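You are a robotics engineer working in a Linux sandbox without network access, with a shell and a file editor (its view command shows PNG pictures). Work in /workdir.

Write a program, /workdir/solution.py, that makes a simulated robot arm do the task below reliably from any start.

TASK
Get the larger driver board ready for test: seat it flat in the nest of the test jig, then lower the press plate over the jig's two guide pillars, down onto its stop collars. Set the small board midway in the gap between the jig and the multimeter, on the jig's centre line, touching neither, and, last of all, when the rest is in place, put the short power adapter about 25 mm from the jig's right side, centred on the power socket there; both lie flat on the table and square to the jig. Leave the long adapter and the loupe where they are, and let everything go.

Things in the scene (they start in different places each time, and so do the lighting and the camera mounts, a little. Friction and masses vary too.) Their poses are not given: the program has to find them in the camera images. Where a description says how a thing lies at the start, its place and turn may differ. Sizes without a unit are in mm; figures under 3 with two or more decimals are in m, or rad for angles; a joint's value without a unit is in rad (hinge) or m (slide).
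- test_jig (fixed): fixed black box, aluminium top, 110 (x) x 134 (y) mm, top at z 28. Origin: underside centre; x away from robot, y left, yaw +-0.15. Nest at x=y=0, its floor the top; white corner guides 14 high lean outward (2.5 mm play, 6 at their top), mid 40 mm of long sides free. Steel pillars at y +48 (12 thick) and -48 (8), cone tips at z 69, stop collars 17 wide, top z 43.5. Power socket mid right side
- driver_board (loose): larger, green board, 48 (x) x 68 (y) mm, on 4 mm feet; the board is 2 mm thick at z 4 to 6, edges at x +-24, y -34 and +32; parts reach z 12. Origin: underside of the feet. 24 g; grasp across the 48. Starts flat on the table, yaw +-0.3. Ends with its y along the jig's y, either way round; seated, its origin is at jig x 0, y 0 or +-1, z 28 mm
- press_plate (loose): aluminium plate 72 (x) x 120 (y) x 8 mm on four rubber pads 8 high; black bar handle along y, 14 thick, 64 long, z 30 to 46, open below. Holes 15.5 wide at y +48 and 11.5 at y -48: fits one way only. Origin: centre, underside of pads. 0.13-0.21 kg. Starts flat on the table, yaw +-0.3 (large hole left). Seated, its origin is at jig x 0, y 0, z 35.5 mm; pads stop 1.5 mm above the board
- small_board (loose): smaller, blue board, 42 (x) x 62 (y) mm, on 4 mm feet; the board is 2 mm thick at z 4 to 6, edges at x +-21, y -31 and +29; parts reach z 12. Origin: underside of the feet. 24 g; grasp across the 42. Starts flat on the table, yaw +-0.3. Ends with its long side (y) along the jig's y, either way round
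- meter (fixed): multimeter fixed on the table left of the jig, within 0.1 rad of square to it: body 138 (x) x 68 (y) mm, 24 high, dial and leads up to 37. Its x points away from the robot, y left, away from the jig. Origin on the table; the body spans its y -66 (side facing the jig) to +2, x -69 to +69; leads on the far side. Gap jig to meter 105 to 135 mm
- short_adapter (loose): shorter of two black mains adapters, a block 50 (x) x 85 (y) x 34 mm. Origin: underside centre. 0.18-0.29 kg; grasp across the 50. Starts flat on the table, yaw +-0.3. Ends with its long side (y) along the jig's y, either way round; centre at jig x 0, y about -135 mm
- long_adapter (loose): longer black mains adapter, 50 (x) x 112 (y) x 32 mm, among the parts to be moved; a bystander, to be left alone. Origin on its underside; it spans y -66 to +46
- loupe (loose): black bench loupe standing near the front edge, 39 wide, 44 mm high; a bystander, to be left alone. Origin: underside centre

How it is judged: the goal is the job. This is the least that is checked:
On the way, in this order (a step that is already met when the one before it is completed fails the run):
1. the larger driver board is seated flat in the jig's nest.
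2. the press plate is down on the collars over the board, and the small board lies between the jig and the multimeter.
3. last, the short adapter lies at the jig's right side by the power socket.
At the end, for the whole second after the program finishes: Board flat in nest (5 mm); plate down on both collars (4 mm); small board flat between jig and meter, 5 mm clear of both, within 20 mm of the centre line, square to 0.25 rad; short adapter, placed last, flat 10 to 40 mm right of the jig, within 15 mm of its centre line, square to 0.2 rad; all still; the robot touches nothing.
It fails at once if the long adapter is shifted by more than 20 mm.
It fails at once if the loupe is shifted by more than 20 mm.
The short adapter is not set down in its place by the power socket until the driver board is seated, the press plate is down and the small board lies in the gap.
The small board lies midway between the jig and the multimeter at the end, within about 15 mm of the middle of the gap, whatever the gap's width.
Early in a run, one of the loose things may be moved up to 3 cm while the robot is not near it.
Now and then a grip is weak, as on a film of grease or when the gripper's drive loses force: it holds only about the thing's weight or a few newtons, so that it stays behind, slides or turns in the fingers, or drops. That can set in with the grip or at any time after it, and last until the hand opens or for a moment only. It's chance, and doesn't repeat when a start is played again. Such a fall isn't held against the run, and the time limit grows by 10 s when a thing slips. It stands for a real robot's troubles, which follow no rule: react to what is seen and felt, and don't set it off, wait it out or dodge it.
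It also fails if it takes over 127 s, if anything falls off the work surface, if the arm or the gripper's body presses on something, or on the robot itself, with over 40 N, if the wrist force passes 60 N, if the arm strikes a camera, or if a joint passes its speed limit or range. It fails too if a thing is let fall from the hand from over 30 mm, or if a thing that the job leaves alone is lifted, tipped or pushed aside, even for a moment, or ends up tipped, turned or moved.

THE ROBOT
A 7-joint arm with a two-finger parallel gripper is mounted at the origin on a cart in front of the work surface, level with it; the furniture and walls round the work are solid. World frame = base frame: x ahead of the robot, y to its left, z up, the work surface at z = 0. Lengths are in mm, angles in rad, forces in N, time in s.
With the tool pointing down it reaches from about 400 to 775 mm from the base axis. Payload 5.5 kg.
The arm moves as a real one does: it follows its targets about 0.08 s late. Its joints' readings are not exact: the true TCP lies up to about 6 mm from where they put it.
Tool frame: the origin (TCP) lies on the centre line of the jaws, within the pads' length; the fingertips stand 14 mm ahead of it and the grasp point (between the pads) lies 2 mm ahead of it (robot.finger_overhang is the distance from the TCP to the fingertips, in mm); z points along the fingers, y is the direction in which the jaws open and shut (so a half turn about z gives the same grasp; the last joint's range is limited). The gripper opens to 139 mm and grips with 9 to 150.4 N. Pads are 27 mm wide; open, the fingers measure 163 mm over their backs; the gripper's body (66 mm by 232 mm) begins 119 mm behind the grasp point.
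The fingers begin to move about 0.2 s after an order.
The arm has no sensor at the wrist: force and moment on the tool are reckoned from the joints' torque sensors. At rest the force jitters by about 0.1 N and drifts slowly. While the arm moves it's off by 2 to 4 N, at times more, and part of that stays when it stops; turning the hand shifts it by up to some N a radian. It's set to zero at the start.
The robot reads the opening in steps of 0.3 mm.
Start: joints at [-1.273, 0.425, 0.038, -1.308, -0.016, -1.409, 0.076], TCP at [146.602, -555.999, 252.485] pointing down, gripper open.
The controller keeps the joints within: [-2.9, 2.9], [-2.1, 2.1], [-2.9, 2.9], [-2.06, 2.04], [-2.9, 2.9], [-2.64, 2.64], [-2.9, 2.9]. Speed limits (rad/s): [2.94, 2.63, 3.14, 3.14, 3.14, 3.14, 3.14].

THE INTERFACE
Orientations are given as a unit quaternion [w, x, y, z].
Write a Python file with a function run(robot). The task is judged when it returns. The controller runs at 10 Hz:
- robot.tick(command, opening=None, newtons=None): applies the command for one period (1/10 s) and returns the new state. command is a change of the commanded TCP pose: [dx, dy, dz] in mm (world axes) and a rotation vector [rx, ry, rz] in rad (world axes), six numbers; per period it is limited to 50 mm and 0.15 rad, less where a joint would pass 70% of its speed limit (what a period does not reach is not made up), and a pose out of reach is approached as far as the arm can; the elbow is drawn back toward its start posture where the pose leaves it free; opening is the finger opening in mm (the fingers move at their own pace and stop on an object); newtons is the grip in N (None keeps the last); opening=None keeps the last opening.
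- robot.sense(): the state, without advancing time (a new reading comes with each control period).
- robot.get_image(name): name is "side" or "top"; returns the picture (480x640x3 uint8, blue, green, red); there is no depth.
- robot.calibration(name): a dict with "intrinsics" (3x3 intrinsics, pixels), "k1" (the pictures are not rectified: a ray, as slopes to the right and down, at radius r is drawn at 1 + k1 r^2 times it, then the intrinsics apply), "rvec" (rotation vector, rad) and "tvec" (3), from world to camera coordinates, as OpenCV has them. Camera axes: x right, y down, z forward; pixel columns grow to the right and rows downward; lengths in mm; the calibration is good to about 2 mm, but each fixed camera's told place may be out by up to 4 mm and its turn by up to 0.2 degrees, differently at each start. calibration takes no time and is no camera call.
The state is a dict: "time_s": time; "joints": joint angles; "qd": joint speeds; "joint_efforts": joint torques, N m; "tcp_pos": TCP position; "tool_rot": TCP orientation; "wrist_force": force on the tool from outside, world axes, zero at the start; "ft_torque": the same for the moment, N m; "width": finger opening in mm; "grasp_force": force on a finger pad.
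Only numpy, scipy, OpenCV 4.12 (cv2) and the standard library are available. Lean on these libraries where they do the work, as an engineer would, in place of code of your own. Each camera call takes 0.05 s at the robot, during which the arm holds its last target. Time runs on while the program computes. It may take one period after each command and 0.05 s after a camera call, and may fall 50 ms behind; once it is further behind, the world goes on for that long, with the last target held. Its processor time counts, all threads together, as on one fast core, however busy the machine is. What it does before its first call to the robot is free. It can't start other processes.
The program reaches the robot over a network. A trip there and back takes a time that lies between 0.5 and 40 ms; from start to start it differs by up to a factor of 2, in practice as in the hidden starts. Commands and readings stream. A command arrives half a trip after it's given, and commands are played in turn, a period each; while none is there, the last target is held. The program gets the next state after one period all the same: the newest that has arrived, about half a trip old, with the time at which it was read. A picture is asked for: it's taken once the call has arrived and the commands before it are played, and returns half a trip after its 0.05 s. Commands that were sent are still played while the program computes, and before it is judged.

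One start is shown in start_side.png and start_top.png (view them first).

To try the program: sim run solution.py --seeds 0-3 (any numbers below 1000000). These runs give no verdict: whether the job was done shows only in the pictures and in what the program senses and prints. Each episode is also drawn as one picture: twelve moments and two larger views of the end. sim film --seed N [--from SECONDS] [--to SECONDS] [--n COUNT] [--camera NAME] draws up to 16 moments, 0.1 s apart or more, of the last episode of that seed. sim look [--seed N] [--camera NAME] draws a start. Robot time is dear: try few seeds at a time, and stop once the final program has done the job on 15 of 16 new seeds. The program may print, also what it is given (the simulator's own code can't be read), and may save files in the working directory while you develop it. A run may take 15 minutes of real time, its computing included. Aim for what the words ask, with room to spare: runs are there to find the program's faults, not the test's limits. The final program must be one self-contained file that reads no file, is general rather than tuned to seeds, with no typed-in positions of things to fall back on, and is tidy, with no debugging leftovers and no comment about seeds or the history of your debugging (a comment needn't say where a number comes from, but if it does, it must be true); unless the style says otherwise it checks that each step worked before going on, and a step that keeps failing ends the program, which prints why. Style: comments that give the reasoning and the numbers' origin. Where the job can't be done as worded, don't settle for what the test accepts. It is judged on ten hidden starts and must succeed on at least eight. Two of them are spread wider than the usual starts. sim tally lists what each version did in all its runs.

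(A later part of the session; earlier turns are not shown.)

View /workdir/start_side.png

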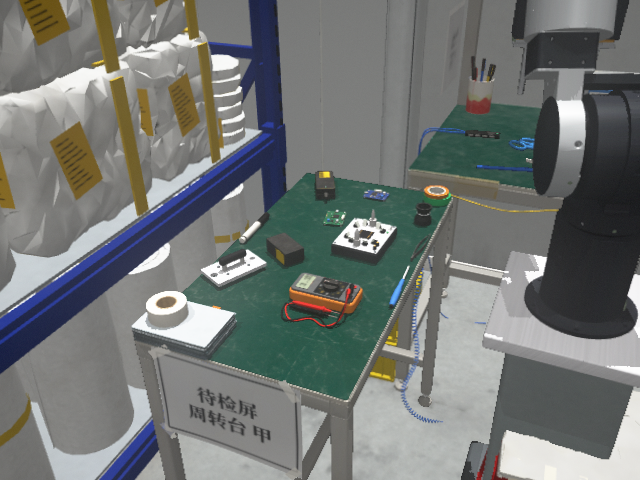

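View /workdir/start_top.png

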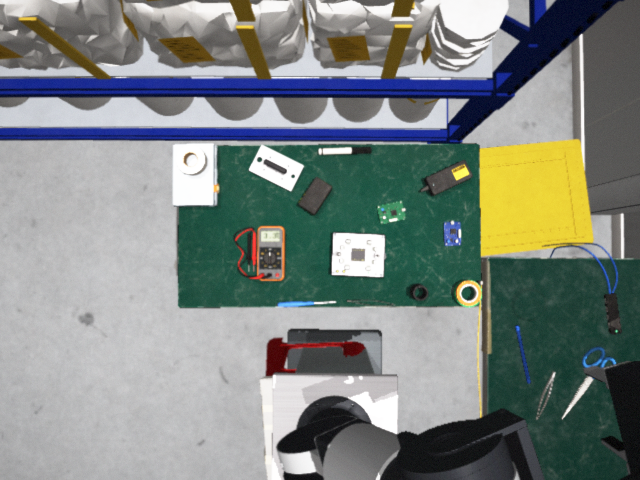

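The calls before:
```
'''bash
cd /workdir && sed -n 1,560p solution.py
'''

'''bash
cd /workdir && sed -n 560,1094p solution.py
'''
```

```text
"""Load the test jig: driver board, press plate, small board, short adapter.

The fixed cameras find each thing by matching a small solid model of it. Cameras and arm
disagree by some millimetres, more than the plate's 1.75 mm of play, so the hand first
feels for the jig's pillars to tie the two together. Things are then lowered under force
control, and every step is checked in fresh pictures and repeated if it did not work.

Lengths are in mm, angles in rad, forces in N. A pose is (x, y, z, yaw, tilt x, tilt y).
"""
import itertools
import math
from collections import namedtuple

import cv2
import numpy as np
from scipy.spatial.transform import Rotation

cv2.setNumThreads(1)    # processor time counts for all threads together


class Failure(Exception):
    """The job can't go on; the message says why."""


class Retry(Exception):
    """This attempt at a step failed, and the hand is empty."""


# ---------------------------------------------------------------- models of the things
# Outlines and heights come from the task's description; colours (BGR) and the places of
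# small parts were measured in the camera pictures.

MAT, WHITE, STEEL = (58, 74, 32), (250, 250, 250), (160, 160, 160)
DARK, BLACK = (60, 62, 66), (34, 34, 36)


def prism(outline, z0, z1, top, side):
    corners = np.array([(x, y, z) for z in (z1, z0) for x, y in outline], float)
    return corners, top, side or tuple(0.65 * c for c in top)


def box(x0, x1, y0, y1, z0, z1, top, side=None):
    return prism([(x0, y0), (x1, y0), (x1, y1), (x0, y1)], z0, z1, top, side)


def disc(x, y, r, z0, z1, top, side=None):
    a = np.arange(12) * math.pi / 6
    return prism(np.c_[x + r * np.cos(a), y + r * np.sin(a)], z0, z1, top, side)


def board(w, l, colour):
    """Both boards carry the same parts; w and l are half the width and the length."""
    screws = [disc(x, y, 2, 6, 7, STEEL) for x in (4 - w, w - 4) for y in (4 - l, l - 6)]
    return [box(-w, w, -l, l - 2, 4, 6, colour), *screws,
            box(-5, 9, -2.3, 11.7, 6, 7.5, DARK), box(-7, -1, -21.5, -14, 6, 8, DARK),
            box(w - 7.5, w - 1.5, -11.5, 10, 6, 11, WHITE),
            box(-3.7, 3.7, l - 8.5, l + 0.5, 6, 9, (215, 220, 220)),
            disc(-12.5, -21.4, 3.2, 6, 11, (245, 160, 80)),
            disc(8.6, -21.4, 3.7, 6, 12, WHITE)]


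def jig():
    signs = list(itertools.product((-1, 1), repeat=2))
    guides = [part for sx, sy in signs for x0, x1, y0, y1 in ((28, 35, 21, 31), (11, 21, 37, 44))
              for part in (box(sx * x0, sx * (x1 + 2), sy * y0, sy * y1, 28, 34, WHITE, BLACK),
                           box(sx * x0, sx * x1, sy * y0, sy * y1, 34, 42, WHITE, (225,) * 3))]
    pillars = [part for y, r in ((-48, 4), (48, 6)) for part in
               (disc(0, y, 8, 28, 43.5, WHITE, STEEL), disc(0, y, r, 43.5, 59, (205,) * 3, STEEL),
                disc(0, y, r / 2, 59, 67, STEEL, STEEL))]
    terminals = [disc(-43, y, 3.5, 28, 39, (130, 210, 240), BLACK) for y in (35, 52)]
    parts = sorted(guides + pillars + terminals, key=lambda part: round(part[0][:, 1].mean()))
    return [box(-55, 55, -67, 67, 0, 26.5, BLACK, BLACK), box(-54, 54, -66, 66, 26.5, 28, WHITE),
            box(-16, 16, -17, 17, 28, 28, DARK), *parts]


JIG, METER, LONG, LOUPE = 'test jig', 'multimeter', 'long adapter', 'loupe'
DRIVER, PLATE, SMALL, SHORT = 'driver board', 'press plate', 'small board', 'short adapter'

# Each model lists its main body first, then its parts in painting order.
MODELS = {
    JIG: jig(),
    METER: [box(-68, 68, -65, 1, 0, 24, (65, 135, 235)),
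            box(-63, 63, -61, -3, 24, 24, (130, 130, 135)),
            box(30, 56, -54, -8, 24, 24, (190, 220, 215)),
            box(-39, 15, -58, -5, 24, 24, BLACK), disc(-12, -31, 15, 24, 33, DARK),
            box(-30, 51, 16, 24, 0, 8, BLACK), box(-30, 51, 4, 12, 0, 10, (50, 50, 240))],
    LONG: [box(-25, 25, -66, 46, 0, 32, DARK, BLACK), box(-3, 3, 46, 66, 12, 20, DARK),
           box(-14, 15, -60, -22, 32, 32, (70, 225, 250))],
    LOUPE: [disc(0, 0, 19.5, 0, 44, BLACK, BLACK)],
    DRIVER: board(24, 34, (82, 125, 55)),
    PLATE: [box(-36, 36, -60, 60, 8, 16, WHITE), disc(0, 48, 7.75, 16, 16, MAT),
            disc(0, -48, 5.75, 16, 16, MAT), disc(0, -24, 4, 16, 32, STEEL, STEEL),
            disc(0, 24, 4, 16, 32, STEEL, STEEL), box(-3.5, 3.5, -29, 29, 31, 35, BLACK, BLACK),
            box(-6.5, 6.5, -32, 32, 34, 42, BLACK, BLACK),
            box(-3.5, 3.5, -29, 29, 42, 45, (50, 50, 52), BLACK)],
    SMALL: board(21, 31, (160, 85, 65)),
    SHORT: [box(-25, 25, -42.5, 42.5, 0, 34, DARK, BLACK)],
}
CORNERS = {name: np.vstack([part[0] for part in parts]) for name, parts in MODELS.items()}


def face_height(name):
    """Height of the main body's upper face above the thing's origin."""
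    return MODELS[name][0][0][0, 2]


def flat(x, y, yaw, z=0.0):
    return np.array([x, y, z, yaw, 0.0, 0.0])


def orientation(pose):
    """Rotation matrix of a pose: the yaw, then the tilt about the world's x and y."""
    tilt = cv2.Rodrigues(np.array([pose[4], pose[5], 0.0]))[0]
    return tilt @ cv2.Rodrigues(np.array([0.0, 0.0, pose[3]]))[0]


def place(points, pose):
    return np.asarray(points, float) @ orientation(pose).T + pose[:3]


def top_of(name, pose):
    return place(CORNERS[name], pose)[:, 2].max()


def relative(point, pose):
    return (point[:3] - pose[:3]) @ orientation(pose)


def wrap(angle, period=2 * math.pi):
    return (angle + period / 2) % period - period / 2


def paint(canvas, name, pose, to_pixels, above=-math.inf):
    """Draws a model, or only as much of it as is above a height."""
    points = place(CORNERS[name], pose)
    points[:, 2] = np.maximum(points[:, 2], above)
    pixels = np.round(to_pixels(points) * 16).astype(np.int32)
    for corners, top, side in MODELS[name]:
        own, pixels = pixels[:len(corners)], pixels[len(corners):]
        if pose[2] + corners[0, 2] > above:
            cv2.fillConvexPoly(canvas, cv2.convexHull(own), side, cv2.LINE_8, 4)
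            cv2.fillConvexPoly(canvas, own[:len(own) // 2], top, cv2.LINE_8, 4)


# ---------------------------------------------------------------- vision

AREA_ORIGIN, AREA_SIZE = np.array([270.0, -450.0]), np.array([540, 960])  # bench and margin
CELL = 3.0      # grid of the coarse search, about one pixel of the top camera


class Camera:
    def __init__(self, calibration):
        self.turn = cv2.Rodrigues(np.asarray(calibration['rvec'], float))[0]
        self.centre = -self.turn.T @ np.asarray(calibration['tvec'], float).ravel()
        k = np.asarray(calibration['intrinsics'], float)
        self.focal, self.axis, self.k1 = np.diag(k)[:2], k[:2, 2], calibration['k1']
        self.picture = None

    def project(self, points):
        p = (points - self.centre) @ self.turn.T
        s = p[..., :2] / p[..., 2:]
        return s * (1 + self.k1 * (s * s).sum(-1, keepdims=True)) * self.focal + self.axis

    def along_ray(self, points, z):
        """The points at height z that this camera can't tell from the given ones."""
        rays = points - self.centre
        return self.centre + rays * (z - self.centre[2]) / rays[..., 2:]

    def plan_view(self, z):
        """The picture redrawn on the plane at height z; rows run along x, columns along y."""
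        cells = np.moveaxis(np.indices((AREA_SIZE / CELL).astype(int)), 0, -1)
        points = np.dstack([AREA_ORIGIN + cells * CELL, np.full(cells.shape[:2], z)])
        return cv2.remap(self.picture, self.project(points).astype(np.float32), None,
                         cv2.INTER_LINEAR)


def features(picture):
    """Log brightness, green against red, blue against green: a shadow alters mainly the first."""
    mix = np.array([[0.2, 0.2, 0.2], [0, 1, -1], [1, -1, 0]], np.float32)
    return cv2.transform(np.log(picture.astype(np.float32) + 15), mix)


def bench_mask(camera):
    """Returns the cells that show bare mat, and the bench top as the hull of those."""
    blue, green, red = cv2.split(cv2.GaussianBlur(camera.plan_view(0), (0, 0), 0.7))
    # Green stays above red both in deep shadow and under a veil of glare.
    mat = (green - red > 3 + 0.08 * green) & (blue < green + 3)
    _, labels, stats, _ = cv2.connectedComponentsWithStats(
        cv2.morphologyEx(mat.astype(np.uint8), cv2.MORPH_OPEN, np.ones((5, 5))))
    largest = labels == 1 + np.argmax(stats[1:, cv2.CC_STAT_AREA])
    bench = np.zeros(mat.shape, np.uint8)
    cv2.fillConvexPoly(bench, cv2.convexHull(cv2.findNonZero(largest.astype(np.uint8))), 1)
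    return mat & (bench > 0), bench > 0


def make_templates(name):
    """Plan views of a thing at every yaw it may have, with masks of it and of a rim round it."""
    if name in (JIG, METER):
        yaws = np.linspace(-0.5, 0.5, 11)
    else:
        yaws = np.radians(np.arange(0, 180 if name == SHORT else 360, 10))
    half = int(np.hypot(*CORNERS[name][:, :2].T).max() / CELL) + 3
    size = 2 * half + 1
    templates = []
    for yaw in yaws:
        canvas = np.full((3 * size, 3 * size, 3), MAT, np.uint8)
        paint(canvas, name, flat(0, 0, yaw), lambda p: p[:, 1::-1] * 3 / CELL + 3 * half + 1)
        covered = cv2.resize((canvas != MAT).any(2).astype(np.float32), (size, size),
                             interpolation=cv2.INTER_AREA) > 0.5
        grown = cv2.dilate(covered.astype(np.uint8), np.ones((3, 3)), iterations=2)
        inside = cv2.erode(grown, np.ones((3, 3)), iterations=3)
        small = cv2.resize(canvas, (size, size), interpolation=cv2.INTER_AREA)
        templates.append((yaw, features(cv2.GaussianBlur(small, (0, 0), 0.9)),
                          np.float32(inside), np.float32(grown - inside)))
    return templates


def search(camera, name, templates, allowed, count, rim_weight):
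    """The best few distinct poses of a thing in the plan view, by squared difference from
    its templates. The rim shows mat, so it must not count for a thing lying on another."""
    seen = features(cv2.GaussianBlur(camera.plan_view(face_height(name)), (0, 0), 0.5))
    rows, columns = seen.shape[:2]
    spectra = [cv2.dft(c) for c in (*cv2.split(seen), (seen * seen).sum(2))]

    def transform(kernel):
        padded = np.zeros((rows, columns), np.float32)
        padded[:len(kernel), :len(kernel)] = kernel
        return cv2.dft(padded)

    def correlate(spectrum, kernel):
        return cv2.mulSpectrums(spectrum, kernel, 0, conjB=True)

    def invert(spectrum):
        return cv2.idft(spectrum, flags=cv2.DFT_SCALE | cv2.DFT_REAL_OUTPUT)

    costs = []
    for _, template, inside, rim in templates:
        weight = (inside + rim_weight * rim) / (inside + rim_weight * rim).sum()
        weighted = template * weight[..., None]
        kernel = transform(weight)
        cross = sum(correlate(spectra[c], transform(weighted[..., c])) for c in range(3))
        cost = invert(correlate(spectra[3], kernel) - 2 * cross) + (weighted * template).sum()
        # Most of an even change of colour is forgiven, for things in shadow or glare.
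        for c in range(3):
            cost -= 0.85 * (invert(correlate(spectra[c], kernel)) - weighted[..., c].sum()) ** 2
        costs.append(cost)
    costs = np.roll(costs, len(weight) // 2, (1, 2))
    best, poses = np.where(allowed, costs.min(0), np.inf), []
    for _ in range(count):
        i, j = np.unravel_index(np.argmin(best), best.shape)
        yaw = templates[np.argmin(costs[:, i, j])][0]
        poses.append(flat(*(AREA_ORIGIN + CELL * np.array([i, j])), yaw))
        best[max(i - 8, 0):i + 9, max(j - 8, 0):j + 9] = np.inf
    return poses


class Patch:
    """The part of a picture round one thing, to be compared with drawings of its model."""
    FINE = 4    # drawn four times finer than the picture, for edges within a pixel

    def __init__(self, camera, name, pose, others):
        self.camera, self.name = camera, name
        pixels = camera.project(place(CORNERS[name], pose))
        limit = np.array(camera.picture.shape[1::-1])
        self.low = np.clip(pixels.min(0) - 6, 0, limit - 8).astype(int)
        high = np.clip(pixels.max(0) + 7, self.low + 8, limit).astype(int)
        self.size = tuple(high - self.low)
        self.seen = cv2.GaussianBlur(
            camera.picture[self.low[1]:high[1], self.low[0]:high[0]], (0, 0), 0.7)
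        self.backdrop = np.full((*(self.FINE * np.array(self.size[::-1])), 3), MAT, np.uint8)
        for other in sorted(others, key=lambda n: others[n][2]):
            paint(self.backdrop, other, others[other], self.to_pixels)
        # The jig's guides and pillars stand in front of a thing that lies on the jig.
        on_jig = JIG in others and pose[2] + face_height(name) > 29
        self.jig = others[JIG] if on_jig else None

    def to_pixels(self, points):
        return (self.camera.project(points) - self.low + 0.5) * self.FINE - 0.5

    def shrink(self, canvas):
        small = cv2.resize(canvas, self.size, interpolation=cv2.INTER_AREA)
        return cv2.GaussianBlur(small.astype(np.float32), (0, 0), 1.0)

    def draw(self, pose):
        canvas = self.backdrop.copy()
        paint(canvas, self.name, pose, self.to_pixels)
        if self.jig is not None:
            paint(canvas, JIG, self.jig, self.to_pixels, max(pose[2] + face_height(self.name), 28))
        return self.shrink(canvas)

    def compare(self, drawn):
        """Relative difference from the picture after allowing for light and shadow, and
        the factor by which that difference follows the drawing."""
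        def smooth(a):
            return cv2.GaussianBlur(a.sum(2), (0, 0), 4)[..., None]
        gain = np.clip(smooth(self.seen * drawn) / smooth(drawn * drawn), 0.45, 1.35)
        scale = gain * drawn.mean(2, keepdims=True) * 0.3 + 40
        difference = self.seen - gain * drawn
        difference -= 0.7 * cv2.GaussianBlur(difference, (0, 0), 6)     # glare and tint
        return difference / scale, gain / scale

    def misfit(self, pose):
        """How well the thing explains the picture where it would show: near 0 if it is
        there, over 1 if the picture is better explained without it."""
        drawn, without = self.draw(pose), self.shrink(self.backdrop)
        shows = np.abs(drawn - without).max(2) > 12
        errors = [np.log1p((self.compare(d)[0][shows] ** 2).sum(1) / 0.1).sum()
                  for d in (drawn, without)]
        return (errors[0] + 1) / (errors[1] + 1)


def fit(cameras, name, pose, others, free=(0, 1, 3)):
    """Gauss-Newton fit of the chosen pose entries to the pictures; returns (misfit, pose)."""
    patches = [Patch(camera, name, pose, others) for camera in cameras]
    steps = np.diag([1, 1, 1, 0.025, 0.04, 0.04])[list(free)]   # each about half a pixel
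    for iteration in range(16):
        slopes, errors = [], []
        outlier = max(10 * 0.6 ** iteration, 1)     # wide at first, while the edges are still off
        for patch in patches:
            error, factor = patch.compare(patch.draw(pose))
            # Cauchy weights keep what isn't modelled from pulling on the fit.
            weight = 1 / np.sqrt(1 + (error * error).sum(2, keepdims=True) / outlier)
            errors.append((weight * error).ravel())
            slopes.append([(weight * factor * (patch.draw(pose + s) - patch.draw(pose - s))
                            ).ravel() / 2 for s in steps])
        change = np.linalg.lstsq(np.hstack(slopes).T, np.hstack(errors), rcond=1e-3)[0]
        pose = pose + np.clip(1.3 * change, -3, 3) @ steps
        if outlier == 1 and np.abs(change).max() < 0.06:
            break
    return np.mean([patch.misfit(pose) for patch in patches]), pose


def footprint(name, pose, margin=0.0):
    """Outline of the whole thing on the table, grown by about the margin."""
    corners = CORNERS[name].copy()
    corners[:, :2] *= 1 + margin / np.abs(corners[:, :2]).max(0)
    return cv2.convexHull(place(corners, pose)[:, :2].astype(np.float32))[:, 0]


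def overlap(outline, other):
    return cv2.intersectConvexConvex(outline, other)[0] > 1


def fill(plan, outline, value):
    """Draws an outline on a map of the bench with 1 mm cells."""
    cells = np.round(outline[:, :2] - AREA_ORIGIN)[:, ::-1].astype(np.int32)
    cv2.fillConvexPoly(plan, cv2.convexHull(cells), value)


def sample(plan, points):
    cells = np.clip(np.round(points[..., :2] - AREA_ORIGIN).astype(int), 0, AREA_SIZE - 1)
    return plan[cells[..., 0], cells[..., 1]]


class Scene:
    """Where everything is, in the top camera's coordinates."""
    # The misfits at which to stop searching, and to accept the best. In sample pictures a
    # loose thing mostly fitted to under 0.4, and the wrong thing never did.
    CERTAIN, FOUND = 0.4, 0.7
    CLUTTER_HEIGHT = 40     # assumed for whatever is neither mat nor one of the known things

    def __init__(self, robot, templates):
        self.robot, self.templates = robot, templates
        self.top = Camera(robot.calibration('top'))
        self.side = Camera(robot.calibration('side'))
        self.poses, self.unseen, self.clutter = {}, set(), None
        self.take_pictures()
        self.bench = self.searched = bench_mask(self.top)[1]
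        for name in (JIG, METER):
            pose = search(self.top, name, templates[name], self.bench, 1, 0.5)[0]
            misfit, self.poses[name] = fit([self.top], name, pose, {})
            if misfit > 0.9:    # the meter, with leads and lettering, fits to only about 0.5
                raise Failure(f"can't find the {name}")
        # The side camera only serves to tell heights. Shift it so that it agrees with the
        # top camera at the jig, where heights matter.
        seen = fit([self.side], JIG, self.poses[JIG], {})[1]
        self.side.centre[:2] += (self.poses[JIG] - seen)[:2]
        self.look({})

    def take_pictures(self):
        self.top.picture = self.robot.get_image('top').astype(np.float32)
        self.side.picture = self.robot.get_image('side').astype(np.float32)

    def look(self, expected):
        """Finds all loose things anew, trying first the poses where some are expected.
        One that isn't seen keeps its last pose and is listed as unseen."""
        before, self.poses = self.poses, {name: self.poses[name] for name in (JIG, METER)}
        self.unseen = set()
        for name in (LONG, PLATE, DRIVER, SMALL, SHORT):
            if name == DRIVER and name in before and before[name][2] > 0 and overlap(
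                    footprint(PLATE, self.poses[PLATE]), footprint(DRIVER, before[name], -8)):
                self.poses[name] = before[name]     # in the nest, and hidden by the plate
            elif not self.find(name, expected.get(name)):
                if name not in before:
                    raise Failure(f"can't find the {name}")
                self.poses[name] = before[name]
                self.unseen.add(name)
        self.find_loupe()
        if self.clutter is None:    # the rest doesn't move, and isn't searched again
            self.clutter = self.find_clutter()
            self.searched = self.bench & ~self.clutter[::int(CELL), ::int(CELL)]

    def candidates(self, name, expected):
        """Yields (misfit, pose), the likeliest explanations first."""
        if expected is not None:
            yield self.fit_in_space(name, expected)
        for rim_weight in (0.5, 0):
            for pose in search(self.top, name, self.templates[name], self.searched, 3,
                               rim_weight):
                misfit, pose = fit([self.top], name, pose, self.poses)
                if misfit < 1 and self.support(name, pose):
                    # It may also just lie close by: a raised pose has to be clearly better.
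                    raised = self.fit_on_top(name, pose)
                    from_side = Patch(self.side, name, pose, self.poses).misfit(pose)
                    if raised[0] < 0.8 * (misfit + from_side) / 2:
                        misfit, pose = raised
                yield misfit, pose

    def find(self, name, expected):
        misfit, pose = math.inf, None
        for candidate in self.candidates(name, expected):
            if candidate[0] < misfit:
                misfit, pose = candidate
            if misfit < self.CERTAIN:
                break
        if misfit > self.FOUND:
            return False
        if pose[2] < 4 and np.hypot(*pose[4:]) < 0.15:  # on the table, close to a neighbour
            pose = fit([self.top], name, flat(*pose[[0, 1, 3]]), self.poses)[1]
        if name == PLATE and pose[2] == 0:
            pose[3] += math.pi * (self.hole_radius(pose, 48) < self.hole_radius(pose, -48))
        self.poses[name] = pose
        return True

    def find_loupe(self):
        """The loupe is the dark ring without green in it, where nothing else is known to lie."""
        plan = self.top.plan_view(0.75 * face_height(LOUPE))
        greenness = np.clip(plan[..., 1] - plan[..., 2], 0, 25)
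        known = self.known_area(2)[::int(CELL), ::int(CELL)]
        greenness[known | ~self.bench | (plan.max(2) > 140)] = 20
        radius = CELL * np.hypot(*np.mgrid[-11:12, -11:12])
        ring, around = (radius > 13) & (radius < 18), (radius > 26) & (radius < 33)
        score = cv2.filter2D(greenness, -1, around / around.sum() - 2 * ring / ring.sum())
        cell = np.unravel_index(np.argmax(score), score.shape)
        self.poses[LOUPE] = flat(*(AREA_ORIGIN + CELL * np.array(cell)), 0)

    def support(self, name, pose):
        """The other things that this one lies over."""
        own = footprint(name, pose, -2)
        return [other for other, at in self.poses.items()
                if other != name and overlap(own, footprint(other, at))]

    def covering(self, name):
        """The things of the job that overhang this one on the table, or may do so if it
        isn't seen."""
        if self.poses[name][2] > 0:
            return []
        own = footprint(name, self.poses[name], 30 if name in self.unseen else -2)
        return [other for other in (PLATE, SHORT) if face_height(other) > face_height(name)
                and other not in self.unseen and overlap(own, footprint(other, self.poses[other]))]

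    def fit_in_space(self, name, pose):
        """Fits height and tilt as well, with both cameras, unless the thing is on the table."""
        if pose[2] == 0 and not self.support(name, pose):
            return fit([self.top], name, pose, self.poses)
        return fit([self.top, self.side], name, pose, self.poses, range(6))

    def fit_on_top(self, name, pose):
        """For a thing fallen onto another: tries heights along the top camera's ray."""
        face = np.array([pose[0], pose[1], face_height(name)])
        highest = max(top_of(other, self.poses[other]) for other in self.support(name, pose))
        trials = [flat(*self.top.along_ray(face, face[2] + z)[:2], pose[3], z)
                  for z in np.arange(0, highest + 6, 6)]
        trials.sort(key=lambda p: Patch(self.side, name, p, self.poses).misfit(p))
        return min((self.fit_in_space(name, p) for p in trials[:3]), key=lambda f: f[0])

    def hole_radius(self, pose, y):
        """How far the dark of one of the plate's holes reaches from the hole's centre."""
        # The inner edge is left out, as the handle may show there.
        grid = np.mgrid[-11:11.1:0.5, -4:10.1:0.5].reshape(2, -1).T * np.sign(y)
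        radius = np.hypot(*grid.T)
        points = place(np.c_[grid + (0, y), np.full(len(grid), face_height(PLATE))], pose)
        # Red tells the metal from all that may show through: mat, boards, the blue rack.
        red = cv2.remap(self.top.picture, self.top.project(points)[None].astype(np.float32),
                        None, cv2.INTER_LINEAR)[0, :, 2]
        metal = np.percentile(red[(radius > 9.5) & (radius < 11)], 25)
        return np.percentile(radius[(red <= (metal + red.min()) / 2) & (radius < 11)], 90)

    def find_clutter(self):
        mat = bench_mask(self.top)[0]
        other = cv2.morphologyEx((~mat).astype(np.uint8), cv2.MORPH_OPEN, np.ones((3, 3)))
        other = cv2.resize(other, None, fx=CELL, fy=CELL, interpolation=cv2.INTER_NEAREST)
        return (other > 0) & ~self.known_area(6)

    def known_area(self, margin):
        """Map of the table that the things found so far hide from the top camera."""
        known = np.zeros(AREA_SIZE, np.uint8)
        for name, pose in self.poses.items():
            fill(known, self.top.along_ray(place(CORNERS[name], pose), 0), 1)
        return cv2.dilate(known, np.ones((2 * margin + 1,) * 2)) > 0

    def heights(self, without):
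        """Height map of the bench, 1 mm cells, with one thing left out."""
        plan = self.clutter * np.float32(self.CLUTTER_HEIGHT)
        parts = [place(part[0], pose) for name, pose in self.poses.items() if name != without
                 for part in MODELS[name]]
        for corners in sorted(parts, key=lambda c: c[:, 2].max()):
            fill(plan, corners, float(corners[:, 2].max()))
        return plan


# ---------------------------------------------------------------- arm

TICK = 0.1
FINGER_THICKNESS, PAD_WIDTH, FULL_OPENING = 12, 27, 139
REACH = 410, 740        # kept inside the 400 to 775 of the arm
WRIST_RANGE = 2.6       # kept inside the last joint's 2.9


def azimuth(point):
    return math.atan2(point[1], point[0])


def arc(start, end, bulge, share):
    """Points of a path that bows sideways by the bulge, at the given shares of its length."""
    chord = end - start
    sideways = np.array([-chord[1], chord[0], 0]) / max(np.hypot(*chord[:2]), 1)
    return start + np.outer(share, chord) + np.outer(4 * share * (1 - share) * bulge, sideways)


def reading_error(point):
    """What this arm reads more than the truth: 4.2 mm outward and 0.0037 rad clockwise
    about its base. Fitted to where the top camera saw things that the arm had set down."""
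    x, y = point[:2]
    return 4.2 * np.array([x, y, 0]) / math.hypot(x, y) + 0.0037 * np.array([y, -x, 0])


class Arm:
    """Moves the fingertips, in the scene's coordinates. The hand's pose is like a thing's:
    at yaw 0 the fingers point down and the jaws shut along x."""
    # Spreading each change of speed over 0.7 s keeps the arm's 2 Hz sway small.
    RAMP = np.array([1, 2, 3, 3, 3, 2, 1]) / 15
    DOWN = Rotation.from_euler('xz', [math.pi, math.pi / 2])

    def __init__(self, robot):
        self.robot, self.state = robot, robot.sense()
        self.offset = np.zeros(3)       # what remains between arm and camera, found by touch
        self.squeeze = None             # the commanded opening while something is held
        self.target = self.measured(azimuth(self.state['tcp_pos']) - math.pi / 2)

    @property
    def force(self):
        return np.array(self.state['wrist_force'])

    @property
    def width(self):
        return self.state['width']

    def measured(self, near_yaw=None):
        near_yaw = self.target[3] if near_yaw is None else near_yaw
```

```text
        near_yaw = self.target[3] if near_yaw is None else near_yaw
        tool = Rotation.from_quat(self.state['tool_rot'], scalar_first=True)
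        tips = self.state['tcp_pos'] + tool.apply([0, 0, self.robot.finger_overhang])
        turn = (tool * self.DOWN.inv()).as_matrix()
        yaw = near_yaw + wrap(math.atan2(turn[1, 0], turn[0, 0]) - near_yaw)
        return np.array([*(tips - reading_error(tips) - self.offset), yaw, -turn[1, 2], turn[0, 2]])

    def shift_frame(self, change):
        self.offset += change
        self.target[:3] -= change

    def step(self, pose=None, opening=None, newtons=None):
        pose = self.target if pose is None else pose
        old, new = orientation(self.target), orientation(pose)
        shift = (pose[:3] - self.target[:3] + reading_error(pose) - reading_error(self.target)
                 + (new - old)[:, 2] * self.robot.finger_overhang)
        turn = Rotation.from_matrix(new @ old.T).as_rotvec()
        self.state = self.robot.tick([*shift, *turn], opening, newtons)
        self.target = np.array(pose, float)

    def wait(self, ticks, opening=None, newtons=None):
        for _ in range(ticks):
            self.step(None, opening, newtons)

    def move(self, pose, speed=450, bulge=0.0, opening=None):
        """Moves without feeling for contact; raises Retry if what it holds drops out."""
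        start = self.target
        length = np.linalg.norm(pose[:3] - start[:3]) + abs(bulge)
        # The last joint makes up the hand's turn less the base's, and has its own limit.
        wrist = pose[3] - start[3] - azimuth(pose) + azimuth(start)
        seconds = max(length / speed, np.linalg.norm(pose[3:] - start[3:]) / 1.4,
                      abs(wrist) / 1.8, TICK)
        ticks = math.ceil(seconds / TICK)
        share = np.cumsum(np.convolve(np.ones(ticks) / ticks, self.RAMP))
        for point, s in zip(arc(start[:3], pose[:3], bulge, share), share):
            self.step(np.r_[point, start[3:] + s * (pose[3:] - start[3:])], opening)
            if pose[2] < start[2]:      # stop at once: what fell lies under the fingertips
                self.check_load()
        self.check_load()

    def check_load(self):
        if self.squeeze is not None and self.width < self.squeeze + 0.7:
            self.squeeze = None
            raise Retry('it slipped out of the fingers')

    def move_to_height(self, z, speed=250):
        self.move(np.r_[self.target[:2], z, self.target[3:]], speed)

    def arrive(self):
        """Waits in free space until the hand is at its target. The controller doesn't make
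        up what a limit kept it from doing, so a lasting error is commanded again."""
        for _ in range(3):
            for _ in range(7):
                self.step()
                error = self.measured() - self.target
                if np.abs(error[:3]).max() < 0.8 and np.abs(error[3:]).max() < 0.006:
                    return
            if np.abs(error[:3]).max() < 2 and np.abs(error[3:]).max() < 0.015:
                return
            wanted, self.target = self.target, self.measured()
            self.move(wanted, 100)
        raise Failure(f"the arm can't reach {np.round(self.target[:3])}")

    def lower(self, lowest, expected, give_way=False):
        """Lowers until something stops the hand; returns at what height, or None. With
        give_way it yields sideways, so that cones and sloping guides can centre the load.

        At 6.5 mm/s the bare fingertips met the table with up to 50 N, so below the height
        where a stop is expected it goes at 3.5. The force reading alone may be off by 4 N,
        so the hand must also have stopped moving."""
        rest, stalled = self.force, []
        while self.target[2] > lowest:
            push, z = self.force - rest, self.measured()[2]
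            pose = self.target.copy()
            if push[2] < 4:
                stalled = []
                pose[2] -= TICK * (6.5 if pose[2] > expected else 3.5)
            else:
                # Presses with about 10 N; the arm's stiffness is about 20 N/mm.
                stalled.append(z)
                pose[2] = z - 0.3 if push[2] > 12 else pose[2] - np.clip((10 - push[2]) / 40, 0, 1)
            patience = 6 if give_way else 3
            stopped = len(stalled) >= patience and stalled[-patience] - z < 0.15
            # A long creep means that the load is caught at one end and turns in the fingers.
            if stopped or len(stalled) > 16:
                self.unload(z, rest)
                return z
            if give_way:
                excess = push[:2] - np.clip(push[:2], -2, 2)
                pose[:2] += np.clip(0.06 * excess, -0.6, 0.6)
            self.step(pose)
            self.check_load()
        return None

    def unload(self, z, rest):
        """Backs off a contact at height z: fingers that move while pressed down jam."""
        for lift in np.arange(0.4, 2.5, 0.25):
            self.step(np.r_[self.target[:2], z + lift, self.target[3:]])
            if (self.force - rest)[2] < 3:
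                return

    def close(self, width, newtons):
        """Grips something of that width; returns whether it is between the pads.

        The jaws are sent only 2.5 mm past the width. Should the grip fail they then stay
        there, instead of snapping shut on a board's parts and flipping it on edge."""
        squeeze = width - 2.5
        for opening in np.arange(self.width - 8, squeeze, -8):      # slowly, not to flick it
            self.step(None, opening, newtons)
        previous = math.inf
        for tick in range(12):
            self.step(None, squeeze, newtons)
            if tick >= 3 and abs(previous - self.width) < 0.2:
                break
            previous = self.width
        self.squeeze = squeeze
        return squeeze + 0.7 <= self.width < width + 4

    def release(self, opening):
        self.squeeze = None
        for _ in range(15):
            self.step(None, opening)
            if self.width > opening - 2:
                return
        raise Failure("the fingers don't open")

    def centre_on_fixed(self, width):
        """Shuts the jaws gently on something fixed, yielding along them until both pads
        touch. Returns where the hand then is, or None if it isn't about that wide."""
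        axis, rest = orientation(self.target)[:, 0], self.force
        opening, settled, start = self.width, 0, self.target
        for _ in range(40):
            push = (self.force - rest) @ axis
            pose = self.target.copy()
            pose[:3] += axis * np.clip(0.1 * (push - np.clip(push, -2, 2)), -1.5, 1.5)
            opening, previous = max(opening - 5, self.width - 16, 0), self.width
            self.step(pose, opening, 9)
            gripping = self.state['grasp_force'] > 4 and abs(previous - self.width) < 0.2
            settled = settled + 1 if gripping and abs(push) < 6 else 0
            if settled == 2:
                break
        centre, felt = self.measured(), self.width
        self.release(min(felt + 14, FULL_OPENING))
        if width - 6 < felt < width + 1.5 and np.linalg.norm((centre - start)[:2]) < 17:
            return centre[:2]
        return None


# ---------------------------------------------------------------- the job

# Width across the jaws, fingertip height above the thing's underside, grip force, and how
# far the grasp may be moved along the thing. A board's edge is at z 4 to 6, so the tips go
# almost to the table; the nest leaves (40 - 27) / 2 = 6.5 beside the pads. The plate is
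# gripped at the middle of its handle so that it hangs level.
GRASPS = {DRIVER: (48, 1.2, 15, 3), PLATE: (14, 22, 40, 0),
          SMALL: (42, 1.2, 15, 9), SHORT: (50, 9, 15, 6)}
# How far a load can slide down between the pads and still be held.
SAG = {DRIVER: 5, PLATE: 20, SMALL: 5, SHORT: 22}
LENGTHS = {DRIVER: 66, SMALL: 60, SHORT: 85}     # for grasping by the ends

# In the jig's frame. The adapter: half the jig, the 25 mm gap, and half its own length.
SEATS = {DRIVER: (0, 0, 28), PLATE: (0, 0, 35.5), SHORT: (0, -(67 + 25 + 42.5), 0)}

# What counts as done: mm along the jig's x and y, yaw. The first two are the play of nest
# and pillars plus what the camera can tell.
TOLERANCES = {DRIVER: (3.8, 4.2, 0.13), PLATE: (3.3, 3.3, 0.06),
              SMALL: (8, 7, 0.1), SHORT: (6, 6, 0.09)}

LOOKOUTS = (325, -410, 180), (190, -500, 230)   # where the arm hides none of the bench
ATTEMPTS = 5

# room: clearance on each face of the fingers; turn: of the jaws from the thing's x;
# along, across: where the hand stands off the thing's middle; width: of what is gripped.
Grasp = namedtuple('Grasp', 'room turn along across width opening')


class Job:
    def __init__(self, robot, templates):
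        self.arm, self.scene = Arm(robot), Scene(robot, templates)
        self.goals = {}
        self.expected = {}          # where things were last set down
        self.felt_seated = set()    # those that were felt to reach their seat in the jig
        self.obstructed = set()     # those at whose sides the fingers didn't get down
        self.table_felt = False

    def run(self):
        self.feel_for_jig()
        tries, lookout = dict.fromkeys(GRASPS, 0), 0
        while True:
            self.look(LOOKOUTS[lookout])
            name = next((n for n in (DRIVER, PLATE, SMALL, SHORT) if not self.in_place(n)), None)
            if name is None:
                return
            tries[name] += 1
            if name in self.scene.unseen and not self.scene.covering(name):
                if tries[name] > ATTEMPTS:
                    raise Failure(f"can't find the {name} lying right side up on the bench")
                lookout = 1 - lookout       # the arm's shadow falls elsewhere from there
            elif tries[name] > ATTEMPTS:
                raise Failure(f'the {name} is not in its place after {ATTEMPTS} attempts')
            else:
                try:
                    self.advance(name)
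                except Retry as trouble:
                    print(f'{name}: {trouble}; looking again')
                    self.arm.move_to_height(150)    # it may have come to rest on the pillars

    # ---- moving about

    def travel(self, pose, opening=None):
        """Takes the empty hand up and across to above the pose, round the arm's base."""
        arm = self.arm
        things = [*self.scene.poses.items(), *self.expected.items()]
        height = max(top_of(name, at) for name, at in things) + 22   # well over any error
        if arm.target[2] < height - 1:
            arm.move_to_height(height)
        end = np.r_[pose[:2], max(pose[2], height), pose[3:]]
        arm.move(end, bulge=self.routes(end)[0][0], opening=opening)

    def routes(self, end):
        """(bulge, points) of paths from the hand to the end within reach, straightest first."""
        start = self.arm.target
        radii = [np.hypot(*p[:2]) for p in (start, end)]
        low, high = min(REACH[0], *radii) - 2, max(REACH[1], *radii) + 2
        paths = [(b, arc(start[:3], end[:3], b, np.linspace(0, 1, 30)))
                 for b in sorted(range(-150, 151, 25), key=abs)]
        return [(b, path) for b, path in paths
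                if all(low < r < high for r in np.hypot(*path[:, :2].T))] or paths[:1]

    def look(self, lookout):
        swing = azimuth(lookout) - azimuth(self.arm.target)
        self.travel(flat(*lookout[:2], self.arm.target[3] + swing, lookout[2]))
        self.scene.take_pictures()
        self.scene.look(self.expected)

    def hand_yaw(self, *stops):
        """For stops of (position, yaw) to be made in turn, the multiple of a half turn to add
        to all the yaws: the least turning that keeps the last joint in range."""
        def cost(turn):
            wrists = [azimuth(at) - (yaw + turn) - math.pi / 2 for at, yaw in stops]
            now = azimuth(self.arm.target) - self.arm.target[3] - math.pi / 2
            return abs(wrists[0] - now) + 100 * max(np.abs(wrists).max() - WRIST_RANGE, 0)
        return min(math.pi * np.arange(-6, 7), key=cost)

    # ---- tying the cameras to the arm

    def feel_for_jig(self):
        """Centres the jaws on both pillars together, then on each from the side."""
        jig_pose = self.scene.poses[JIG]
        x_axis, y_axis = orientation(jig_pose).T[:2]
        # The pillars' outer sides are at y +54 and -52.
        middle = place([0, 1, 0], jig_pose)
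        along = (self.feel(middle, jig_pose[3] + math.pi / 2, 106, FULL_OPENING)
                 - middle[:2]) @ y_axis[:2]
        self.arm.shift_frame(along * y_axis)
        across = []
        for y, width, opening in ((48, 12, 44), (-48, 8, 22)):
            pillar = place([0, y, 0], jig_pose)
            across.append((self.feel(pillar, jig_pose[3], width, opening)
                           - pillar[:2]) @ x_axis[:2])
            self.arm.shift_frame(across[-1] * x_axis)
        # What is left at the second pillar is the error in the jig's yaw.
        self.arm.shift_frame(-across[1] / 2 * x_axis)
        jig_pose[3] += across[1] / 96

    def feel(self, point, yaw, width, opening):
        """The tips stay 8 mm over the collars, as the arm's height may be 6 mm out."""
        arm = self.arm
        pose = flat(*point[:2], yaw + self.hand_yaw((point, yaw)), 51.5)
        for _ in range(3):
            self.travel(pose, opening)
            arm.move(pose, 150)
            arm.arrive()
            centre = arm.centre_on_fixed(width)
            if centre is not None:
                return centre
        raise Failure("the jig's pillars are not where the camera sees them")

    # ---- goals

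    def goal(self, name):
        if name not in self.goals:      # chosen when its turn comes, and then kept
            self.goals[name] = self.choose_goal(name)
        return self.goals[name]

    def choose_goal(self, name):
        jig_pose = self.scene.poses[JIG]
        if name == SMALL:
            # Midway between the jig's left side and where its centre line meets the meter.
            a, b = (relative(p, jig_pose) for p in
                    place([[-69, -66, 0], [69, -66, 0]], self.scene.poses[METER]))
            local = 0, (67 + np.interp(0, [a[0], b[0]], [a[1], b[1]])) / 2, 0
        else:
            local = SEATS[name]
        x, y, z = place(local, jig_pose)
        goal = flat(x, y, jig_pose[3], z)
        return self.clear_of_bystanders(name, goal) if z == 0 else goal

    def clear_of_bystanders(self, name, goal):
        """The goal itself, or if a bystander stands at it, the nearest pose that clears
        the bystander and is still at the asked place to within 10 mm."""
        shifts = sorted(itertools.product(range(-10, 11, 2), repeat=2), key=np.linalg.norm)
        for shift in shifts:
            pose = np.r_[place([*shift, 0], goal), goal[3:]]
            blocking = [n for n in self.in_the_way(name, pose) if n in (LONG, LOUPE)]
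            if not blocking:
                if any(shift):
                    print(f'the {name} goes {math.hypot(*shift):.0f} mm off its place, '
                          'to keep clear of a bystander')
                return pose
        raise Failure(f'the {blocking[0]}, which is to be left alone, stands where the '
                      f'{name} has to go')

    def in_the_way(self, name, pose):
        """The things that the thing, or the fingers that let it go, would touch there."""
        x, y = GRASPS[name][0] / 2 + FINGER_THICKNESS + 8, PAD_WIDTH / 2 + 4
        fingers = place([[-x, -y, 0], [x, -y, 0], [x, y, 0], [-x, y, 0]], pose)[:, :2]
        needed = footprint(name, pose, 4), fingers.astype(np.float32)
        return [other for other, at in self.scene.poses.items() if other != name
                and any(overlap(outline, footprint(other, at)) for outline in needed)]

    def in_place(self, name):
        pose, goal = self.scene.poses[name], self.goal(name)
        x, y, z = relative(pose, goal)
        # The plate fits one way only; it can't get down to its height the other way round.
        errors = np.abs([x, y, wrap(pose[3] - goal[3], math.pi)])
        # The cameras tell height to about 2 mm and tilt to 0.06. Touch is surer: of a thing
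        # that was felt to reach its seat they need only show that it stayed there.
        errors = np.r_[errors / TOLERANCES[name], abs(z) / 3.5, np.hypot(*pose[4:]) / 0.1]
        limit = 1.7 if name in self.felt_seated else 1
        return name not in self.scene.unseen and errors.max() < limit

    def adapter_is_early(self):
        """Whether the short adapter, which must come last, happens to lie in its place."""
        pose, jig_pose = self.scene.poses[SHORT], self.scene.poses[JIG]
        x, y, _ = relative(pose, jig_pose) - SEATS[SHORT]
        return max(abs(x), abs(y)) < 20 and abs(wrap(pose[3] - jig_pose[3], math.pi)) < 0.27

    def free_place(self, name, near):
        """The nearest bare spot with room for the thing and the fingers, off all goals."""
        taken = (self.scene.heights(name) > 0).astype(np.uint8)
        jig_pose = self.scene.poses[JIG]
        fill(taken, place([[x, y, 0] for x in (-45, 45) for y in (-185, 200)], jig_pose), 1)
        coarse = int(CELL)
        points = AREA_ORIGIN + np.moveaxis(np.indices(AREA_SIZE), 0, -1)[::coarse, ::coarse]
        radius = np.linalg.norm(points, axis=2)
        distance = np.where((radius > REACH[0]) & (radius < REACH[1]),
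                            np.linalg.norm(points - near[:2], axis=2), np.inf)
        half = np.abs(CORNERS[name][:, :2]).max(0) + ((5, 5) if name == PLATE else (26, 22))
        options = []
        for turn in np.radians([0, 30, -30, 60, -60, 90]):
            kernel = np.zeros((61, 61), np.uint8)
            corners = cv2.boxPoints(((30, 30), tuple(2 * half[::-1] / CELL),
                                     -math.degrees(near[3] + turn)))
            cv2.fillConvexPoly(kernel, np.round(corners).astype(np.int32), 1)
            blocked = cv2.dilate(taken[::coarse, ::coarse], kernel) > 0
            cost = np.where(blocked, np.inf, distance) + 60 * abs(turn)
            cell = np.unravel_index(np.argmin(cost), cost.shape)
            options.append((cost[cell], flat(*points[cell], near[3] + turn)))
        cost, pose = min(options, key=lambda option: option[0])
        if cost < np.inf:
            return pose
        if self.scene.poses[name][2] == 0:      # at least where it came from is free
            return self.scene.poses[name].copy()
        raise Failure(f'there is no free place to put the {name} down')

    # ---- picking and placing

    def advance(self, name):
        """Brings the thing to its goal, or first makes the room that this needs."""
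        goal = self.goal(name)
        blocking = self.scene.covering(name)
        if goal[2] == 0:
            blocking += [n for n in self.in_the_way(name, goal) if n in GRASPS]
        if name == PLATE and self.adapter_is_early():
            blocking.append(SHORT)
        if blocking:
            name, goal = blocking[0], None
        pose = self.scene.poses[name]
        if name == PLATE and pose[2] > 0:
            goal = None     # its holes can only be told apart against the mat
        if np.hypot(*pose[4:]) < 0.15:
            pose[4:] = 0    # the jaws level a small tilt, and the cameras can't tell it well
        grasp = self.plan_grasp(name, 0)
        if name in LENGTHS and (name in self.obstructed or (grasp.room < 3.5 and pose[2] == 0)):
            endwise = self.plan_grasp(name, math.pi / 2)
            if endwise.room > min(grasp.room + 1, 3.5):
                grasp, goal = endwise, None
        if goal is None:
            print(f'moving the {name} to a free place first')
            goal = self.free_place(name, pose)
        self.transfer(name, grasp, goal)

    def plan_grasp(self, name, turn):
        """Shares the free space on each side of the thing between both faces of a finger."""
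        width, tips, _, slack = GRASPS[name]
        if turn:
            width, slack = LENGTHS[name], 6
        pose, heights = self.scene.poses[name], self.scene.heights(name)
        frame = pose + (0, 0, 0, turn, 0, 0)
        outward = np.arange(FINGER_THICKNESS + 21.0)     # up to 10 mm on each face
        sideways = np.linspace(-1, 1, 17) * (PAD_WIDTH / 2 + 2.5)
        options = []
        for along in np.linspace(-slack, slack, 7):
            gaps = []
            for side in (-1, 1):
                points = place(np.stack(np.meshgrid(side * (width / 2 + outward),
                                                    along + sideways, tips), -1)[:, :, 0], frame)
                hit = (sample(heights, points) > points[..., 2] + 3).any(0)
                free = outward[np.argmax(hit)] if hit.any() else outward[-1]
                gaps.append((free - FINGER_THICKNESS) / 2)
            left, right = np.maximum(gaps, 2.5)
            options.append(Grasp(min(gaps), turn, along, (right - left) / 2, width,
                                 width + left + right))
        return max(options, key=lambda g: min(g.room, 6) - 0.15 * abs(g.along))

    def transfer(self, name, grasp, goal):
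        pose = self.scene.poses[name]
        # Only the plate has a wrong way round; the others take the smaller turn.
        turn = wrap(goal[3] - pose[3], 2 * math.pi if name == PLATE else math.pi)
        yaw = pose[3] + grasp.turn
        yaw += self.hand_yaw((pose, yaw), (goal, yaw + turn))
        self.expected.pop(name, None)
        self.felt_seated.discard(name)
        self.pick(name, grasp, yaw)
        goal = np.r_[goal[:3], pose[3] + turn, 0, 0]
        if not self.put(name, grasp, goal, yaw + turn):
            spot = self.free_place(name, pose)
            print(f"the {name} doesn't go into its place; putting it down to grasp it anew")
            spot[3] += self.hand_yaw((spot, yaw + spot[3] - pose[3]))
            self.put(name, grasp, spot, yaw + spot[3] - pose[3])

    def pick(self, name, grasp, yaw):
        arm, pose = self.arm, self.scene.poses[name]
        _, tips, newtons, _ = GRASPS[name]
        at = place([grasp.across, grasp.along, tips], pose + (0, 0, 0, grasp.turn, 0, 0))
        hand = np.r_[at, yaw, np.clip(pose[4:], -0.4, 0.4)]
        self.travel(hand, grasp.opening)
        doubt = 3 if self.table_felt else 7     # about the hand's height
        # Near a neighbour, or off the table, the fingers may meet something on the way down.
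        start = at[2] + (doubt if tips < 5 else 0)
        if grasp.room < 3.5 or pose[2] > 0:
            reach = grasp.opening / 2 + FINGER_THICKNESS + 4
            grid = np.mgrid[-reach:reach, -18:19, :1].reshape(3, -1).T
            nearby = sample(self.scene.heights(name), place(grid, hand)).max()
            start = max(start, doubt + max(nearby, top_of(name, pose)))
        arm.move(np.r_[at[:2], start, hand[3:]], 200)
        arm.arrive()
        # A board's edge is too low to trust the arm's height: feel for what is below it.
        z = arm.lower(at[2] - (doubt + 3 if tips < 5 else 0), at[2] + doubt)
        self.obstructed.discard(name)
        if z is not None:
            if z > at[2] + doubt + (0 if pose[2] == 0 else 3):
                self.obstructed.add(name)
                raise Retry("the fingers don't get down beside it")
            arm.step(np.r_[arm.target[:2], z + 1.2, arm.target[3:]])
            if pose[2] == 0 and tips < 5:
                arm.shift_frame(np.array([0, 0, z]))
                self.table_felt = True
        if not arm.close(grasp.width, newtons):
            felt = arm.width
            arm.release(max(grasp.opening, min(felt + 6, FULL_OPENING)))
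            raise Retry(f'the fingers shut to {felt:.1f} mm instead of {grasp.width}')

    def carry(self, name, hand):
        """Takes the load to above the hand's pose: low, and over bare mat where it can,
        so that a slip does little harm."""
        arm, tips = self.arm, GRASPS[name][1]
        heights = self.scene.heights(name)[::4, ::4]
        radius = max(np.hypot(*CORNERS[name][:, :2].T).max(), 45)

        def swept(r):
            kernel = cv2.getStructuringElement(cv2.MORPH_ELLIPSE, (2 * int(r / 4) + 1,) * 2)
            return cv2.dilate(heights, kernel).repeat(4, 0).repeat(4, 1)

        below = swept(0.7 * radius) > 0
        bulge, path = min(self.routes(hand), key=lambda route: abs(route[0]) + 3 * (
            np.linalg.norm(np.diff(route[1], axis=0), axis=1) @ sample(below, route[1][1:])))
        clearance = tips + SAG[name] + 12
        height = max(sample(swept(radius + 12), path).max() + clearance, arm.target[2] + 15)
        arm.move_to_height(height, 200)
        arm.move(np.r_[hand[:2], height, hand[3:]], 350, bulge)

    def put(self, name, grasp, goal, yaw):
        """Sets the load down and lets go; returns False, still holding it, if it doesn't
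        get down to its seat in the jig."""
        arm, tips = self.arm, GRASPS[name][1]
        hand = np.r_[place([0, grasp.along, tips], goal + (0, 0, 0, grasp.turn, 0, 0)), yaw, 0, 0]
        self.carry(name, hand)
        if goal[2] > 0:
            if not self.insert(name, hand):
                return False
        else:
            arm.move_to_height(hand[2] + SAG[name] + 2)
            arm.arrive()
            arm.lower(hand[2] - 5, hand[2] + 1)
        arm.release(min(arm.width + 10, FULL_OPENING))
        self.expected[name] = goal
        return True

    def insert(self, name, hand):
        """Lowers the board between its guides or the plate over its pillars.

        The jaws centre a load across, but along its length it lies in the hand only as well
        as the camera placed it. If it stops on top of the guides or cone tips, it is
        lifted and tried a little to either side in that direction."""
        arm = self.arm
        # Above its seat, a board meets the guides at 14 and the plate the cone tips at 25.5.
        entry, inside = (14, 5) if name == DRIVER else (25.5, 8)
        for shift in (0, 4.5, -4.5):
            above = np.r_[place([0, shift, entry + SAG[name]], hand), hand[3:]]
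            if shift:
                above[2] = max(hand[2] + entry, arm.target[2]) + 4
                arm.move_to_height(above[2], 60)
            arm.move(above, 150)
            arm.arrive()
            z = arm.lower(hand[2] - 7, hand[2] + 1, give_way=True)
            if z is not None and abs(z - hand[2]) < 2:
                self.felt_seated.add(name)
            # Stopping a little high may only mean that it hangs low in the fingers; the
            # cameras will tell.
            if z is None or z < hand[2] + inside:
                return True
            if z < hand[2] + entry - 9:     # past the entry and jammed, which no shift helps
                break
        return False


def run(robot):
    templates = {name: make_templates(name) for name in MODELS if name != LOUPE}
    try:
        Job(robot, templates).run()
        print('done: everything is seen in its place')
    except Failure as reason:
        print(f'stopped: {reason}')
```

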